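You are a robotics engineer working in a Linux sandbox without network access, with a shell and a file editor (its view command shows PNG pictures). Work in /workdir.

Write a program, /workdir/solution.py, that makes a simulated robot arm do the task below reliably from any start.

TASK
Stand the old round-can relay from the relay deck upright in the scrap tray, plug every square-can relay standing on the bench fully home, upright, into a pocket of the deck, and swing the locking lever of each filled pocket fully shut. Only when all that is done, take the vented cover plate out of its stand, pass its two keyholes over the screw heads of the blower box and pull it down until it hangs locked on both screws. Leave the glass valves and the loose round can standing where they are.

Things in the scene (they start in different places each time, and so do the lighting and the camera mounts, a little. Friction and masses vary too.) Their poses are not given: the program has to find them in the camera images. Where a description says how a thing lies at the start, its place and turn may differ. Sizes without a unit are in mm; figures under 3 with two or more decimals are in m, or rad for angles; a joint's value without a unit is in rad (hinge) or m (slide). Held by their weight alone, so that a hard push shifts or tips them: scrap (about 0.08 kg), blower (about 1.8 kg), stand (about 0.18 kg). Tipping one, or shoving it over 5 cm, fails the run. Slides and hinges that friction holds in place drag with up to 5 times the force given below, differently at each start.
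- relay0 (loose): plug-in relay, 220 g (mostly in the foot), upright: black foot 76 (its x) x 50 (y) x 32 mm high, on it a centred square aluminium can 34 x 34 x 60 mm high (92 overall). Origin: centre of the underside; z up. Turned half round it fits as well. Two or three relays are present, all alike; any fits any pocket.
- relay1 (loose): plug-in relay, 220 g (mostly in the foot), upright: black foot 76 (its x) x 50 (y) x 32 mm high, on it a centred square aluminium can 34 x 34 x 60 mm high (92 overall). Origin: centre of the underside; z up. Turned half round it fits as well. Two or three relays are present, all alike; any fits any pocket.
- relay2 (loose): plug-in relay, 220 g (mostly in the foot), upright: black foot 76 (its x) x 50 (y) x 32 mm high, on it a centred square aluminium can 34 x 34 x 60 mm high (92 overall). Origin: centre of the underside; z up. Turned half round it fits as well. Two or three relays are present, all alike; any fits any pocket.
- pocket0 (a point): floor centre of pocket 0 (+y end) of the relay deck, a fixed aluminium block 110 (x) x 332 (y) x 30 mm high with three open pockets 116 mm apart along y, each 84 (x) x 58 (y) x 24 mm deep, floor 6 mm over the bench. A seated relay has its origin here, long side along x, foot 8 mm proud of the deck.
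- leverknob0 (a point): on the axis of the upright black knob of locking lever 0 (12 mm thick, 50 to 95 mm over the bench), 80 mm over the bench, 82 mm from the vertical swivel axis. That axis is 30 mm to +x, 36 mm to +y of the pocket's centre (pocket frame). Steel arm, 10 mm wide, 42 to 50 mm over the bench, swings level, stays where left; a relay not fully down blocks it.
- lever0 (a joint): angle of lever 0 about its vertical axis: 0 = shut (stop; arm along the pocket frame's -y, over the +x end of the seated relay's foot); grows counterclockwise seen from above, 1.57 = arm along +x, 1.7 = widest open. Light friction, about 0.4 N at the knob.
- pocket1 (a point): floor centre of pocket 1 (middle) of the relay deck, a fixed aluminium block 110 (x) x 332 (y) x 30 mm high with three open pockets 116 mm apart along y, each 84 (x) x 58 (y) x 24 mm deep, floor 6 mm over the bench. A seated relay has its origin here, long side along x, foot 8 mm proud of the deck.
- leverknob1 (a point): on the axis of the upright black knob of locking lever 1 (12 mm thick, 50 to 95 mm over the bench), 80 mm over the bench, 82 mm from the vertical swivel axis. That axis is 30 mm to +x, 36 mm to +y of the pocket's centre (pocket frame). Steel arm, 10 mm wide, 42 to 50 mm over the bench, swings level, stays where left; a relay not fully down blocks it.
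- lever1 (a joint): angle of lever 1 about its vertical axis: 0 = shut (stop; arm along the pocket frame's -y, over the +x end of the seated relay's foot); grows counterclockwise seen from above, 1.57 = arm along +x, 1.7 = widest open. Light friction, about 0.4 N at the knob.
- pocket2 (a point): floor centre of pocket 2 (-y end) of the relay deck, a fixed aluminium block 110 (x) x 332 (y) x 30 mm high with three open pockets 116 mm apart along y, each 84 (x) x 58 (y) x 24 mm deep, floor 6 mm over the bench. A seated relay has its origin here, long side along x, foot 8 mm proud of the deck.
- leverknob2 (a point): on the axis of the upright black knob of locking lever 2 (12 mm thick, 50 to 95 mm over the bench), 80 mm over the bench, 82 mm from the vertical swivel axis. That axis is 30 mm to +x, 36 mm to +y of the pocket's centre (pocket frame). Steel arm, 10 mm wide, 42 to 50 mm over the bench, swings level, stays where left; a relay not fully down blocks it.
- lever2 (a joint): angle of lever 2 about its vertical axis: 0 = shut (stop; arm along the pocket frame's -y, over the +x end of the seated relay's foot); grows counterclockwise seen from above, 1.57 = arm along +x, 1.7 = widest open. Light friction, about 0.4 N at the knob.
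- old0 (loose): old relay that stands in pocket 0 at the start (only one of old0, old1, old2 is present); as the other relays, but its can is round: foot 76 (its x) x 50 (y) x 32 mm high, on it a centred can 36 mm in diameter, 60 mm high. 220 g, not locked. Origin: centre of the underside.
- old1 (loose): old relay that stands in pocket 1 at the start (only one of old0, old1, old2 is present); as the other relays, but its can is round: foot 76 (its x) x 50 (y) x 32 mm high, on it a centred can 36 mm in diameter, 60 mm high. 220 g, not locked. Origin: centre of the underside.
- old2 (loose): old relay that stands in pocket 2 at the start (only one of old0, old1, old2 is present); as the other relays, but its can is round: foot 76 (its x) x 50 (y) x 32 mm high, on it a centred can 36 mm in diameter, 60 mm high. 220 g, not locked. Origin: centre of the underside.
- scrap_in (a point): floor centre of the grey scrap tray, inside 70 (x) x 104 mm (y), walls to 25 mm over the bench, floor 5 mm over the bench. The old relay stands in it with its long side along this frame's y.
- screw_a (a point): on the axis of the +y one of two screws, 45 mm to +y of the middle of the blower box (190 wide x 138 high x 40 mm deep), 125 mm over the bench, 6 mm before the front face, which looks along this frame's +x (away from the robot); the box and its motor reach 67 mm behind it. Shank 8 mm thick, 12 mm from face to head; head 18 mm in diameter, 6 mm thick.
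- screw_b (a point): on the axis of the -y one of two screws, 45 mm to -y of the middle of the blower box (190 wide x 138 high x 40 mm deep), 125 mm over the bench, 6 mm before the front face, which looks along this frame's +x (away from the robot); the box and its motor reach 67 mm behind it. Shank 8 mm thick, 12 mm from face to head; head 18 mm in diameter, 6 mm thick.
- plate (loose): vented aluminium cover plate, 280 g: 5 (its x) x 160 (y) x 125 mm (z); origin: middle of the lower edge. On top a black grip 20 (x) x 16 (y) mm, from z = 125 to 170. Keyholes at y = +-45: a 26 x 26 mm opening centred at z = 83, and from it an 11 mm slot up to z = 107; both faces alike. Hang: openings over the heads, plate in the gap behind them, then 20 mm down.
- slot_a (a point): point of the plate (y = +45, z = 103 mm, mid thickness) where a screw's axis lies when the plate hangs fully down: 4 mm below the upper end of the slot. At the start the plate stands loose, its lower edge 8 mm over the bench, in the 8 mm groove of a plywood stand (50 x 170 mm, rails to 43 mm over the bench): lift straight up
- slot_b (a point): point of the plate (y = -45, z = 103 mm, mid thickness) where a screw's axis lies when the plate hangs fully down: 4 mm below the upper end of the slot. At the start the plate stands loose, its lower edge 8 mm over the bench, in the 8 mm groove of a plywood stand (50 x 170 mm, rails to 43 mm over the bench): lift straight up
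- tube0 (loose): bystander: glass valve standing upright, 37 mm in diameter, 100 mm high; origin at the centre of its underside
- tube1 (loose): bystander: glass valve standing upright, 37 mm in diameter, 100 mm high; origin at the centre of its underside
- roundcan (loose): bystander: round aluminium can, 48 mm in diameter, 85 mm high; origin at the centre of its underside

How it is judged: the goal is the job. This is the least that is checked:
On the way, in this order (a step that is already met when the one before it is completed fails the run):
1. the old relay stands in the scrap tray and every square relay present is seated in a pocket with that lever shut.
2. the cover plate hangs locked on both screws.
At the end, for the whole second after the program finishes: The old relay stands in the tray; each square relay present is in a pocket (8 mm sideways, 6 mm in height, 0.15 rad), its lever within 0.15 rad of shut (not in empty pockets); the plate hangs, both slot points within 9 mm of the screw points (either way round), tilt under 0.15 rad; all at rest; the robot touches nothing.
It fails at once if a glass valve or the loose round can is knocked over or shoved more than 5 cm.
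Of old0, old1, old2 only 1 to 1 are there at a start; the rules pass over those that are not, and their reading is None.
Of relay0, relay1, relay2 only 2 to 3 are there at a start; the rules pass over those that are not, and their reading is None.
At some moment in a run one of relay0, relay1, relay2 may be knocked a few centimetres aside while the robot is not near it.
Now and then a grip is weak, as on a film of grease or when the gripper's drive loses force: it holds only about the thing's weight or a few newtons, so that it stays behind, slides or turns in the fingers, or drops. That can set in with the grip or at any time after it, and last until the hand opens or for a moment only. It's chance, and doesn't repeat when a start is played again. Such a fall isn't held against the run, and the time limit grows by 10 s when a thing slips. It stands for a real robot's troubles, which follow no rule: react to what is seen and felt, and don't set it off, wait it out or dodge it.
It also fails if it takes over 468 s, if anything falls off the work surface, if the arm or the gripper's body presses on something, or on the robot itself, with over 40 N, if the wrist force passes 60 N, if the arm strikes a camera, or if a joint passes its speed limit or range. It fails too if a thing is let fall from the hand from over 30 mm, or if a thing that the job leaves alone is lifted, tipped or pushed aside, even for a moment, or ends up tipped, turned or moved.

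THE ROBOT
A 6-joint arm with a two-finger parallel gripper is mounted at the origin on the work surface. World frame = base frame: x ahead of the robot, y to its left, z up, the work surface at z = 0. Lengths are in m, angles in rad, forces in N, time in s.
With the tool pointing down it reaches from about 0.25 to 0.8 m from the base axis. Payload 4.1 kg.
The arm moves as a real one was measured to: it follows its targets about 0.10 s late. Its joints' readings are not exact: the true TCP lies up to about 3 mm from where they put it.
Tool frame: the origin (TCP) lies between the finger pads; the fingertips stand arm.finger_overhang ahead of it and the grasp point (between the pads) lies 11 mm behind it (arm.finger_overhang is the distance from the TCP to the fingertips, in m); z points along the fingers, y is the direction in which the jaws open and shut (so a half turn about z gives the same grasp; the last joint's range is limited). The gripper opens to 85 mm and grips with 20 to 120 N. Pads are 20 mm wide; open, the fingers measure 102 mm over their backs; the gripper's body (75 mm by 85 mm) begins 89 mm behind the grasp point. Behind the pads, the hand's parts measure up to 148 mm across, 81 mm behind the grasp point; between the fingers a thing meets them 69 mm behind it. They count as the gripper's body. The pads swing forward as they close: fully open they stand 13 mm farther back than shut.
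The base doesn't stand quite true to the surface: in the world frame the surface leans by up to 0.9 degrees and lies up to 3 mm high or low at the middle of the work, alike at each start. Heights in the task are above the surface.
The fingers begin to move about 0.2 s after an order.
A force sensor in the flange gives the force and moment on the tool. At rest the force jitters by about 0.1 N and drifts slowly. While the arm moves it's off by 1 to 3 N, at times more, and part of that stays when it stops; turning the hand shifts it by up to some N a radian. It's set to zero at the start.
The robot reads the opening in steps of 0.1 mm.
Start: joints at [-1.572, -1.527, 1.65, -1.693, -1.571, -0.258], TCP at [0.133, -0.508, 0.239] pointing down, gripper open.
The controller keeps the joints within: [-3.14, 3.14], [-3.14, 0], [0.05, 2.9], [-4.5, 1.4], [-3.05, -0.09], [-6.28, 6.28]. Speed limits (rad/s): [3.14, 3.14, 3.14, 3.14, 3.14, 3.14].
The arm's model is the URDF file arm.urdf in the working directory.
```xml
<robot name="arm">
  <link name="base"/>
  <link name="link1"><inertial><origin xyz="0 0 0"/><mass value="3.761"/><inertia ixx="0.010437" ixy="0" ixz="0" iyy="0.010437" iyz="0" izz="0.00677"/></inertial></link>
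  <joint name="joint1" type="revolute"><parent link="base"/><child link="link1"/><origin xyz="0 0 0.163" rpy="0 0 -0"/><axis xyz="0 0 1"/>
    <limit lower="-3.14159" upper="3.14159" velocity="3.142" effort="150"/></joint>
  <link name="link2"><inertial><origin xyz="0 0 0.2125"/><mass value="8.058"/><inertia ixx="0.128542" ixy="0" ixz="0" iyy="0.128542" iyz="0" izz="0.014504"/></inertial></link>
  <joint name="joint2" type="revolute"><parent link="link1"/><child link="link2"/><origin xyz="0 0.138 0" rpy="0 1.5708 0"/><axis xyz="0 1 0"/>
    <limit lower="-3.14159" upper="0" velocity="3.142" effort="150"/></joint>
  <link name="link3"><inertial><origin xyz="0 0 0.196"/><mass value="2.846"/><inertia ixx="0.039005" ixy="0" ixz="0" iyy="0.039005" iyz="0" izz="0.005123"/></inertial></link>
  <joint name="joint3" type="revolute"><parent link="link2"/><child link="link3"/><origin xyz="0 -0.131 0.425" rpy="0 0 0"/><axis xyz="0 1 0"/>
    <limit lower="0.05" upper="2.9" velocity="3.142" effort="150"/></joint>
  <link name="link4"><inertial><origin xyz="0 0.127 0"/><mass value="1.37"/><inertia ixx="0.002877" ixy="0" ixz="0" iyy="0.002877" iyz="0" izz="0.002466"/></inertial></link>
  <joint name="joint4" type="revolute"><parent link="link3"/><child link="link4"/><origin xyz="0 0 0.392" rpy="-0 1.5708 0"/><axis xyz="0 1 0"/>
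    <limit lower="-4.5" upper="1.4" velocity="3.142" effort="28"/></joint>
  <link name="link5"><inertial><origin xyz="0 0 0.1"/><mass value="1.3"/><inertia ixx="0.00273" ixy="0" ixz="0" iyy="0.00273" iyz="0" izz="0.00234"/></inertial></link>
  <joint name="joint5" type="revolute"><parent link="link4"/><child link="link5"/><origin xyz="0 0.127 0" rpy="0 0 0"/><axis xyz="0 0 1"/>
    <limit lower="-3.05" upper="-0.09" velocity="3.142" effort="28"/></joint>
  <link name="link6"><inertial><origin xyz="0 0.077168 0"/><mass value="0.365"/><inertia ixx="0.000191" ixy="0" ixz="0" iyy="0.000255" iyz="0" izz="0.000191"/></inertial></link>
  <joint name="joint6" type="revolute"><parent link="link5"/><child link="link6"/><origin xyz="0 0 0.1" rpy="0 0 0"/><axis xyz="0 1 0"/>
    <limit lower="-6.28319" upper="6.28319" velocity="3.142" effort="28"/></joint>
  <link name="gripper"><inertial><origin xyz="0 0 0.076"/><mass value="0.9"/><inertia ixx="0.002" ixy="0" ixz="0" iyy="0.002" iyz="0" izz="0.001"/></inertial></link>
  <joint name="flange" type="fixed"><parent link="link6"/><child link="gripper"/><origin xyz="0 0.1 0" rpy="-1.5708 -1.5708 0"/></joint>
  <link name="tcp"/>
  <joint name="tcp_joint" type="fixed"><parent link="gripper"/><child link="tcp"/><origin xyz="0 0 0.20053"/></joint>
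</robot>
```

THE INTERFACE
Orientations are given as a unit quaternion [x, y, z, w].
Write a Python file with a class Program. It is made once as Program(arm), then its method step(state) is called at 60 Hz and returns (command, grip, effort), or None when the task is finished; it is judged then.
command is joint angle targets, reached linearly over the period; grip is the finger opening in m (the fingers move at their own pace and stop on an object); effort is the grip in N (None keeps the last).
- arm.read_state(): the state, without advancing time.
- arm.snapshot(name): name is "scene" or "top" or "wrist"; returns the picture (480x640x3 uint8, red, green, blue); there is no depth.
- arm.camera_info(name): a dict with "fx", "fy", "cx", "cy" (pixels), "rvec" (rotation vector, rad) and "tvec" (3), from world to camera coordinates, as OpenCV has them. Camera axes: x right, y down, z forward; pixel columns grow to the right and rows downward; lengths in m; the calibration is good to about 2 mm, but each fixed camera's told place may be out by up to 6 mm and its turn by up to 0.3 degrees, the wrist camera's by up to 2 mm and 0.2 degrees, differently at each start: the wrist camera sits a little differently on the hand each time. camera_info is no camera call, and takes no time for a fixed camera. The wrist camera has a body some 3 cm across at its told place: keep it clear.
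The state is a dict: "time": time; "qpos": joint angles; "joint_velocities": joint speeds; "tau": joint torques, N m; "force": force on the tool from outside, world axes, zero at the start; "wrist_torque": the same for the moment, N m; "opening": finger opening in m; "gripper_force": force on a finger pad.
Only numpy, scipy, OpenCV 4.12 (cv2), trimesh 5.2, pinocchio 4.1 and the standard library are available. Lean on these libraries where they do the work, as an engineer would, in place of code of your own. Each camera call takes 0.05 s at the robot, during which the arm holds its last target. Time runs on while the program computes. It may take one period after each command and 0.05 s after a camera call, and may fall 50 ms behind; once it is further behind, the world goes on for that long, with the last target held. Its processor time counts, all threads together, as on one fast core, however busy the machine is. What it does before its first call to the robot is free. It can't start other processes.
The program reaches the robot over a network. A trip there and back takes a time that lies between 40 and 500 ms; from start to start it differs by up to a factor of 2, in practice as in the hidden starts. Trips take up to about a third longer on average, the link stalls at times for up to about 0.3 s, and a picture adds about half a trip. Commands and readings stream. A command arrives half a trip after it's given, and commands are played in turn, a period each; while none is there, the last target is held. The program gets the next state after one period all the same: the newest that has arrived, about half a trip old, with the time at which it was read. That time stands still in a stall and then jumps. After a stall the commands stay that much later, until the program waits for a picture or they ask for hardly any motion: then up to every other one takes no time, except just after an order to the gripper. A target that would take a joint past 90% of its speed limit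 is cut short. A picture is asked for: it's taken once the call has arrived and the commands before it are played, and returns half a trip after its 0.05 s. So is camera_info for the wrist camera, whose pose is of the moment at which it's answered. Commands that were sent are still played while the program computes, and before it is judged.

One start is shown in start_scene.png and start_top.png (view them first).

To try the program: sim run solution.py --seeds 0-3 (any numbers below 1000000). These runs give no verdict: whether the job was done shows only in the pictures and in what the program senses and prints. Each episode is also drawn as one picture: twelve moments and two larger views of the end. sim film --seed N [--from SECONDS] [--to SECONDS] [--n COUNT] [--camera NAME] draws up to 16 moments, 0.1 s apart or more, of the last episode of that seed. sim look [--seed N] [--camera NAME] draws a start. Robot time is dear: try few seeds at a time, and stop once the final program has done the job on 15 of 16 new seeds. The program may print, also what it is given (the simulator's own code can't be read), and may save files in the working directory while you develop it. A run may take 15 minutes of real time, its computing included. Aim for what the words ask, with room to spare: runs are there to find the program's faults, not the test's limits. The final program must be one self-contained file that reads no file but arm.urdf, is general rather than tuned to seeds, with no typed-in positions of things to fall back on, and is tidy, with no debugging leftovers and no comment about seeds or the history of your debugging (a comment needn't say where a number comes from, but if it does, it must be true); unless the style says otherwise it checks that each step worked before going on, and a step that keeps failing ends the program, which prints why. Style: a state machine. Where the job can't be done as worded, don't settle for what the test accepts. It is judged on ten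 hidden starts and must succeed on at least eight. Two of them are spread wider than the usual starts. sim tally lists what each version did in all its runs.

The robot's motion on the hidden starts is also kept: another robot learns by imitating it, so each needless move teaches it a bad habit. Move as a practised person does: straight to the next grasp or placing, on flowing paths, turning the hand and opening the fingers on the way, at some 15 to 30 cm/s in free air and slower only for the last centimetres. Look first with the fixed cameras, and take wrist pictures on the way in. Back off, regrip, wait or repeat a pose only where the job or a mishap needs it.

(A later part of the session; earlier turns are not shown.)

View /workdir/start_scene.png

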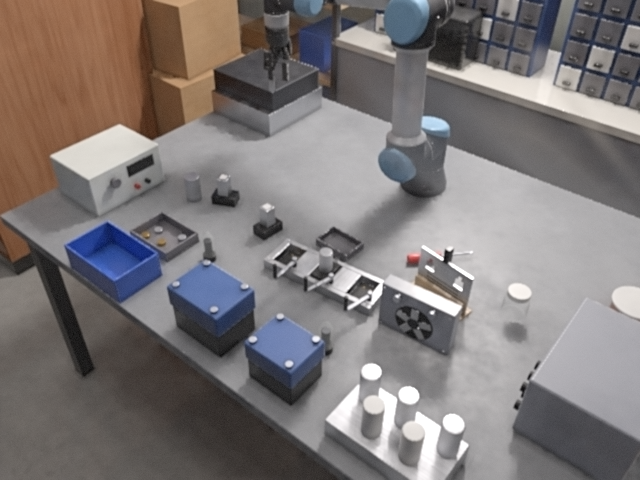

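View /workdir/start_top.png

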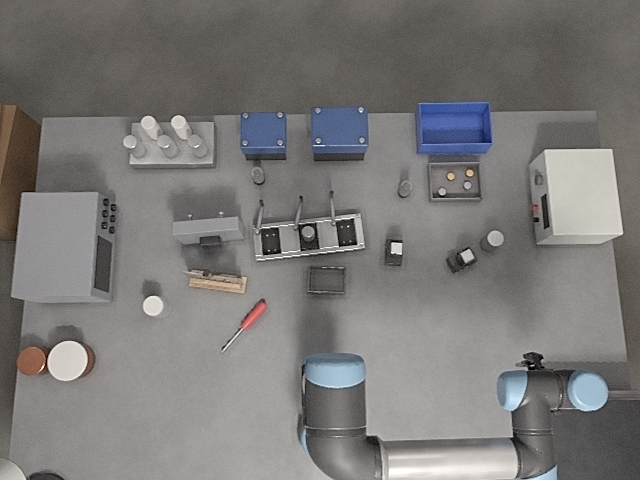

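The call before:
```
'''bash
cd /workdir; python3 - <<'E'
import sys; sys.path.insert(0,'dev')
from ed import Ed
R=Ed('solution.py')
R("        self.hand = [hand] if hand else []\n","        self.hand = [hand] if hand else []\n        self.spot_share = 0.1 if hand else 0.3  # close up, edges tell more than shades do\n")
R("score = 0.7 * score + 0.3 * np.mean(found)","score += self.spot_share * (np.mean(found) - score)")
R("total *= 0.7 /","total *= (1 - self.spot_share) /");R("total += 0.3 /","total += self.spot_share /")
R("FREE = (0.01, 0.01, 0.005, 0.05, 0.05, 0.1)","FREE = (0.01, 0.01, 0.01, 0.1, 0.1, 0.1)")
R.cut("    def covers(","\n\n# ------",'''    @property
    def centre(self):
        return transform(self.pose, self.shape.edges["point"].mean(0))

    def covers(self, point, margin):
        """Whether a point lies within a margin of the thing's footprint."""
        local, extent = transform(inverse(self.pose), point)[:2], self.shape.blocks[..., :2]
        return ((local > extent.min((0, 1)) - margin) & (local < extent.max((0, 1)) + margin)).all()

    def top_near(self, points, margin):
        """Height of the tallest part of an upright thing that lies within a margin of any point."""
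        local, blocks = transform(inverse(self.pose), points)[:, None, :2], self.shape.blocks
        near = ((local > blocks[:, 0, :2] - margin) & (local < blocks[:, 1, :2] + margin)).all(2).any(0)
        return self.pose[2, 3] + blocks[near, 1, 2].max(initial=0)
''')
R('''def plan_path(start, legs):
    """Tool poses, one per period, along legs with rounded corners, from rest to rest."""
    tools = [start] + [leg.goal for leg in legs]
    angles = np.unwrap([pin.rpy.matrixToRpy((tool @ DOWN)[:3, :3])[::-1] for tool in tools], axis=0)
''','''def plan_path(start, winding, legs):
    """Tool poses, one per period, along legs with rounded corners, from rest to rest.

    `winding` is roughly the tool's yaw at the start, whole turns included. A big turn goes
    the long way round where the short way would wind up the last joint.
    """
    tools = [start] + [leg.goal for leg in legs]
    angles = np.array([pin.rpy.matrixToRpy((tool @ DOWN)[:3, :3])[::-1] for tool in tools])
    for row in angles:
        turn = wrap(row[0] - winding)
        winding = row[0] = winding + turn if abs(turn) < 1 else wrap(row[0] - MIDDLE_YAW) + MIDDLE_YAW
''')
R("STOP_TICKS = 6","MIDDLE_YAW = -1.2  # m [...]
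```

View /workdir/looks/p.png

```text
seed 0: ran (54.92 s, 3.14 s of it while the program computed)
  peaks : {'wrist_N': 16.13, 'joint_speed': 0.61}
    47.5 s: the plate did not go onto the screws.
    49.1 s: the screws are not seen behind the plate.
    50.5 s: the screws are not seen behind the plate.
    52.0 s: the screws are not seen behind the plate.
    53.4 s: the screws are not seen behind the plate.
    Stopped in hang_plate: the screws are not seen behind the plate, 4 times.
seed 1: ran (88.61 s, 4.64 s of it while the program computed)
  peaks : {'wrist_N': 16.1, 'joint_speed': 0.58}
    10.3 s: the old relay slipped out of the fingers.
    74.7 s: the plate did not go onto the screws.
    79.0 s: the plate did not go onto the screws.
    83.0 s: the plate did not go onto the screws.
    87.0 s: the plate did not go onto the screws.
    Stopped in hang_plate: the plate did not go onto the screws, 4 times.
seed 2: ran (77.87 s, 3.52 s of it while the program computed)
  peaks : {'wrist_N': 21.0, 'joint_speed': 0.56}
    18.4 s: the relay slipped out of the fingers.
    19.8 s: a lever bars the pocket.
    26.9 s: the relay slipped out of the fingers.
    28.4 s: a lever bars the pocket.
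    65.7 s: the plate did not go onto the screws.
    69.4 s: the plate did not go onto the screws.
    72.8 s: the plate did not go onto the screws.
    76.3 s: the plate did not go onto the screws.
    Stopped in hang_plate: the plate did not go onto the screws, 4 times.
seed 3: ran (58.0 s, 2.98 s of it while the program computed)
  peaks : {'wrist_N': 15.9, 'joint_speed': 0.5}
    46.3 s: the plate did not go onto the screws.
    49.6 s: the plate did not go onto the screws.
    53.1 s: the plate did not go onto the screws.
    56.5 s: the plate did not go onto the screws.
    Stopped in hang_plate: the plate did not go onto the screws, 4 times.
seed 0 drawn, picture: /workdir/pics/film_34_0.png
seed 1 drawn, picture: /workdir/pics/film_34_1.png
seed 2 drawn, picture: /workdir/pics/film_34_2.png
seed 3 drawn, picture: /workdir/pics/film_34_3.png
4 run
== 0
  view 0 t=0.16 fixed
  view 1 t=0.16 fixed
   refine DECK(561.5 -19.5 0.0 r-0.000 p0.000 y-0.119 s0.39) moved 15.4 snug 0.48
   lever 0 1.471 s0.75
   lever 1 1.450 s0.72
   lever 2 1.236 s0.77
0.16 survey
2.73 pick_relay
  view 2 t=6.12 lag 0.07
   refine DECK(574.3 -16.8 0.0 r0.000 p0.000 y-0.114 s0.94) moved 3.1 snug 0.91
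   refine OLD_RELAY(574.4 -17.3 6.0 r0.000 p0.000 y-0.240 s0.54) moved 1.1 snug 0.51
7.85 place_relay
  view 3 t=10.53 lag 0.24
   inhand OLD_RELAY(0.6 -0.2 -0.5 r-0.000 p0.000 y0.004 s0.70)
   refine TRAY(420.7 126.9 0.0 r-0.000 p0.000 y-0.070 s0.52) moved 2.6 snug 0.48
12.27 pick_relay
  view 4 t=14.52 lag 0.02
   refine RELAY(421.3 -144.3 0.0 r-0.000 p0.000 y1.778 s0.71) moved 4.7 snug 0.57
16.05 place_relay
  view 5 t=18.70 lag 0.19
   inhand RELAY(-0.2 0.5 -0.2 r-0.000 p-0.000 y-0.010 s0.63)
   refine DECK(573.2 -17.5 0.0 r-0.000 p0.000 y-0.113 s0.80) moved 1.3 snug 0.75
   lever 2 1.265 s0.69
20.54 shut_lever
24.50 pick_relay
  view 6 t=26.52 lag 0.02
   refine RELAY(583.8 -350.8 0.0 r-0.000 p-0.000 y0.648 s0.72) moved 1.6 snug 0.55
28.20 place_relay
  view 7 t=31.18 lag 0.29
   inhand RELAY(0.1 1.0 -0.5 r-0.000 p-0.000 y-0.005 s0.59)
   refine DECK(573.4 -17.5 0.0 r-0.000 p0.000 y-0.113 s0.91) moved 0.2 snug 0.87
   lever 1 1.455 s0.73
33.07 shut_lever
37.29 pick_plate
  view 8 t=40.67 lag 0.02
   refine OLD_RELAY(422.7 128.7 5.0 r0.000 p-0.000 y1.725 s0.60) moved 2.6 snug 0.49
   refine RELAY(571.4 -19.5 6.0 r-0.000 p0.000 y-0.163 s0.00) moved 2.8 snug 0.00
   refine RELAY(554.3 -132.8 6.0 r-0.000 p0.000 y-0.163 s0.00) moved 6.0 snug 0.00
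  view 9 t=40.67 fixed
   refine RELAY(575.4 -18.5 6.0 r-0.000 p0.000 y-0.155 s0.78) moved 2.3 snug 0.55
   lever 1 0.034 s0.61
   refine RELAY(562.4 -133.6 6.0 r-0.000 p0.000 y-0.079 s0.69) moved 2.2 snug 0.53
   lever 2 0.033 s0.68
   refine BLOWER(536.8 429.9 0.0 r-0.000 p0.000 y0.145 s0.35) moved 7.3 snug 0.49
   refine PLATE_IN_STAND(451.7 349.0 8.0 r0.000 p0.000 y0.253 s0.73) moved 7.6 snug 0.67
43.03 hang_plate
  view 10 t=45.56 lag 0.40
   inhand PLATE(0.2 -0.3 0.4 r0.000 p0.000 y0.000 s0.74)
   refine BLOWER(562.3 435.0 0.0 r0.000 p-0.000 y0.147 s0.49) moved 18.8 snug 0.49
   refine BLOWER(562.4 434.9 0.0 r0.000 p-0.000 y0.147 s0.47) moved 0.1 snug 0.48
  view 11 t=47.50 lag 0.39
   inhand PLATE(0.0 0.0 0.2 r0.000 p0.000 y0.000 s0.75)
   heads SCREW_HEAD(568.7 390.6 0.0 r0.000 p-0.000 y0.147 s0.42) SCREW_HEAD(555.1 479.6 0.0 r0.000 p-0.000 y0.147 s0.26)
  MISHAP the plate did not go onto the screws
  view 12 t=49.06 lag 0.44
   inhand PLATE(-0.0 0.0 -0.2 r0.000 p0.000 y-0.000 s0.73)
   refine BLOWER(545.2 421.0 0.0 r0.000 p-0.000 y0.099 s0.17) moved 22.1 snug 0.25
   refine BLOWER(542.8 423.3 0.0 r0.000 p-0.000 y0.113 s0.24) moved 3.3 snug 0.30
  MISHAP the screws are not seen behind the plate
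  view 13 t=49.06 fixed
   refine BLOWER(578.0 439.7 0.0 r0.000 p-0.000 y0.183 s0.46) moved 16.4 snug 0.46
  view 14 t=50.54 lag 0.45
   inhand PLATE(-0.1 0.0 -0.1 r0.000 p0.000 y-0.001 s0.82)
   refine BLOWER(580.6 441.0 0.0 r0.000 p-0.000 y0.171 s0.13) moved 2.9 snug 0.23
   refine BLOWER(580.4 442.8 0.0 r0.000 p-0.000 y0.169 s0.08) moved 1.8 snug 0.24
  MISHAP the screws are not seen behind the plate
  view 15 t=50.54 fixed
   refine BLOWER(579.3 440.7 0.0 r0.000 p0.000 y0.181 s0.53) moved 1.6 snug 0.49
  view 16 t=51.95 lag 0.42
   inhand PLATE(-0.0 -0.0 -0.1 r0.000 p0.000 y-0.000 s0.82)
   refine BLOWER(581.7 441.2 0.0 r0.000 p0.000 y0.170 s0.09) moved 2.4 snug 0.19
   refine BLOWER(577.5 435.7 0.0 r0.000 p0.000 y0.179 s0.14) moved 6.9 snug 0.19
  MISHAP the screws are not seen behind the plate
  view 17 t=51.95 fixed
   refine BLOWER(580.2 440.8 0.0 r-0.000 p0.000 y0.202 s0.51) moved 0.9 snug 0.47
  view 18 t=53.36 lag 0.41
   inhand PLATE(-0.0 -0.0 -0.0 r0.000 p0.000 y-0.000 s0.82)
   refine BLOWER(595.2 458.3 0.0 r-0.000 p0.000 y0.142 s0.16) moved 23.0 snug 0.24
   refine BLOWER(596.4 458.6 -0.0 r-0.000 p0.000 y0.184 s0.13) moved 1.3 snug 0.22
  MISHAP the screws are not seen behind the plate
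52.88 None
== 1
  view 0 t=0.22 fixed
  view 1 t=0.22 fixed
   refine DECK(560.1 97.7 -0.0 r-0.000 p0.000 y0.115 s0.51) moved 14.4 snug 0.55
   lever 0 1.199 s0.73
   lever 1 1.466 s0.77
   lever 2 1.411 s0.65
0.22 survey
3.18 pick_relay
  view 2 t=7.47 lag 0.02
   refine DECK(555.4 94.4 -0.0 r-0.000 p0.000 y0.111 s0.88) moved 12.3 snug 0.85
   refine OLD_RELAY(543.2 209.4 6.0 r0.000 p0.000 y-0.005 s0.47) moved 1.0 snug 0.47
9.26 place_relay
  MISHAP the old relay slipped out of the fingers
10.30 recover
  view 3 t=11.99 lag 0.01
   lever 0 1.225 s0.68
   lever 1 1.466 s0.44
   lever 2 1.411 s0.00
   fallen OLD_RELAY(543.5 211.9 0.0 r-0.000 p-0.000 y0.254 s0.57)
11.26 pick_relay
  view 4 t=14.59 lag 0.01
   refine OLD_RELAY(544.3 210.1 0.0 r-0.000 p-0.000 y0.367 s0.43) moved 2.0 snug 0.37
16.36 place_relay
  view 5 t=19.56 lag 0.25
   inhand OLD_RELAY(2.3 0.5 -1.2 r0.000 p0.000 y-0.002 s0.60)
   refine TRAY(421.9 -16.3 0.0 r-0.000 p-0.000 y-0.020 s0.42) moved 5.5 snug 0.46
21.38 pick_relay
  view 6 t=23.60 lag 0.01
   refine RELAY(388.2 -192.2 0.0 r-0.000 p-0.000 y1.854 s0.69) moved 6.2 snug 0.70
25.27 place_relay
  view 7 t=28.32 lag 0.18
   inhand RELAY(0.2 0.4 -2.9 r0.000 p0.000 y0.004 s0.65)
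   refine DECK(552.8 93.8 -0.0 r-0.000 p0.000 y0.112 s0.81) moved 2.7 snug 0.76
   lever 2 1.424 s0.73
30.37 shut_lever
34.56 pick_relay
  view 8 t=37.17 lag 0.01
   refine RELAY(475.2 -317.1 -0.0 r-0.000 p0.000 y1.178 s0.63) moved 4.0 snug 0.59
38.85 place_relay
  view 9 t=42.30 lag 0.22
   inhand RELAY(0.1 0.4 -0.8 r-0.000 p-0.000 y0.008 s0.63)
   refine DECK(552.9 93.9 -0.0 r-0.000 p0.000 y0.112 s0.90) moved 0.2 snug 0.83
   lever 1 1.485 s0.74
44.32 shut_lever
48.55 pick_relay
  view 10 t=51.77 lag 0.03
   refine RELAY(505.9 -441.5 -0.0 r-0.000 p-0.000 y-1.214 s0.71) moved 4.1 snug 0.65
53.61 place_relay
  view 11 t=57.88 lag 0.28
   inhand RELAY(-0.2 0.4 -0.1 r0.000 p0.000 y0.008 s0.70)
   refine DECK(553.3 94.3 -0.0 r-0.000 p0.000 y0.113 s0.91) moved 0.6 snug 0.85
   lever 0 1.204 s0.78
59.85 shut_lever
63.79 pick_plate
  view 12 t=66.61 lag 0.03
   refine RELAY(538.3 208.3 6.0 r-0.000 p-0.000 y0.001 s0.37) moved 2.3 snug 0.42
   refine RELAY(552.4 93.0 6.0 r-0.000 p0.000 y0.180 s0.31) moved 1.6 snug 0.32
   refine RELAY(561.2 -19.7 6.0 r-0.000 p0.000 y0.136 s0.76) moved 5.2 snug 0.68
   lever 2 0.020 s0.71
   refine OLD_RELAY(423.0 -16.9 5.0 r-0.000 p0.000 y1.493 s0.47) moved 1.2 snug 0.49
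  view 13 t=66.61 fixed
   refine RELAY(544.7 208.4 6.0 r-0.000 p-0.000 y0.193 s0.64) moved 4.6 snug 0.57
   lever 0 0.057 s0.51
   refine RELAY(557.2 93.3 6.0 r-0.000 p-0.000 y0.073 s0.62) moved 4.1 snug 0.49
   lever 1 0.034 s0.38
   refine BLOWER(487.0 435.8 -0.0 r0.000 p0.000 y0.424 s0.48) moved 6.8 snug 0.59
   refine PLATE_IN_STAND(397.8 240.2 8.0 r0.000 p0.000 y0.445 s0.78) moved 6.0 snug 0.76
69.59 hang_plate
  view 14 t=72.60 lag 0.38
   inhand PLATE(0.5 -0.0 -0.1 r-0.000 p0.000 y-0.002 s0.74)
   refine BLOWER(510.9 444.7 -0.0 r0.000 p-0.000 y0.420 s0.42) moved 19.5 snug 0.48
   refine BLOWER(510.9 444.0 -0.0 r0.000 p0.000 y0.415 s0.47) moved 0.8 snug 0.51
  view 15 t=74.72 lag 0.39
   inhand PLATE(-0.0 0.0 0.1 r-0.000 p-0.000 y-0.001 s0.73)
   heads SCREW_HEAD(528.9 401.8 0.0 r0.000 p-0.000 y0.415 s0.36) SCREW_HEAD(492.3 484.4 0.0 r0.000 p-0.000 y0.415 s0.25)
  MISHAP the plate did not go onto the screws
  view 16 t=76.49 lag 0.42
   inhand PLATE(0.1 -0.1 0.2 r0.000 p0.000 y0.001 s0.69)
   refine BLOWER(494.5 436.9 -0.0 r0.000 p0.000 y0.366 s0.13) moved 17.8 snug 0.31
   refine BLOWER(489.0 433.9 -0.0 r0.000 p0.000 y0.424 s0.59) moved 6.3 snug 0.61
  view 17 t=78.97 lag 0.11
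   inhand PLATE(0.4 0.1 1.1 r0.000 p0.000 y-0.002 s0.67)
   heads SCREW_HEAD(507.4 392.7 -0.0 r0.000 p0.000 y0.424 s0.34) SCREW_HEAD(470.5 474.5 -0.0 r0.000 p0.000 y0.424 s0.51)
  MISHAP the plate did not go onto the screws
  view 18 t=80.76 lag 0.39
   inhand PLATE(-0.5 -0.1 -1.3 r-0.000 p0.000 y0.001 s0.78)
   refine BLOWER(489.2 433.8 -0.0 r0.000 p0.000 y0.425 s0.42) moved 0.2 snug 0.45
   refine BLOWER(489.0 433.4 -0.0 r0.000 p0.000 y0.418 s0.52) moved 0.4 snug 0.47
  view 19 t=82.97 lag 0.28
   inhand PLATE(0.4 0.1 1.1 r0.000 p0.000 y-0.001 s0.69)
   heads SCREW_HEAD(507.2 392.5 -0.0 r0.000 p0.000 y0.418 s0.34) SCREW_HEAD(470.5 474.5 -0.0 r0.000 p0.000 y0.418 s0.50)
  MISHAP the plate did not go onto the screws
  view 20 t=84.87 lag 0.39
   inhand PLATE(-0.4 -0.1 -1.1 r-0.000 p0.000 y0.001 s0.77)
   refine BLOWER(489.1 433.6 -0.0 r0.000 p0.000 y0.420 s0.43) moved 0.2 snug 0.45
   refine BLOWER(489.1 432.7 -0.0 r0.000 p0.000 y0.409 s0.46) moved 0.9 snug 0.45
  view 21 t=87.02 lag 0.32
   inhand PLATE(0.4 -0.1 1.3 r0.000 p0.000 y-0.003 s0.69)
   heads SCREW_HEAD(507.7 391.6 -0.0 r0.000 p0.000 y0.409 s0.19) SCREW_HEAD(470.3 474.7 -0.0 r0.000 p0.000 y0.409 s0.44)
  MISHAP the plate did not go onto the screws
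86.23 None
```

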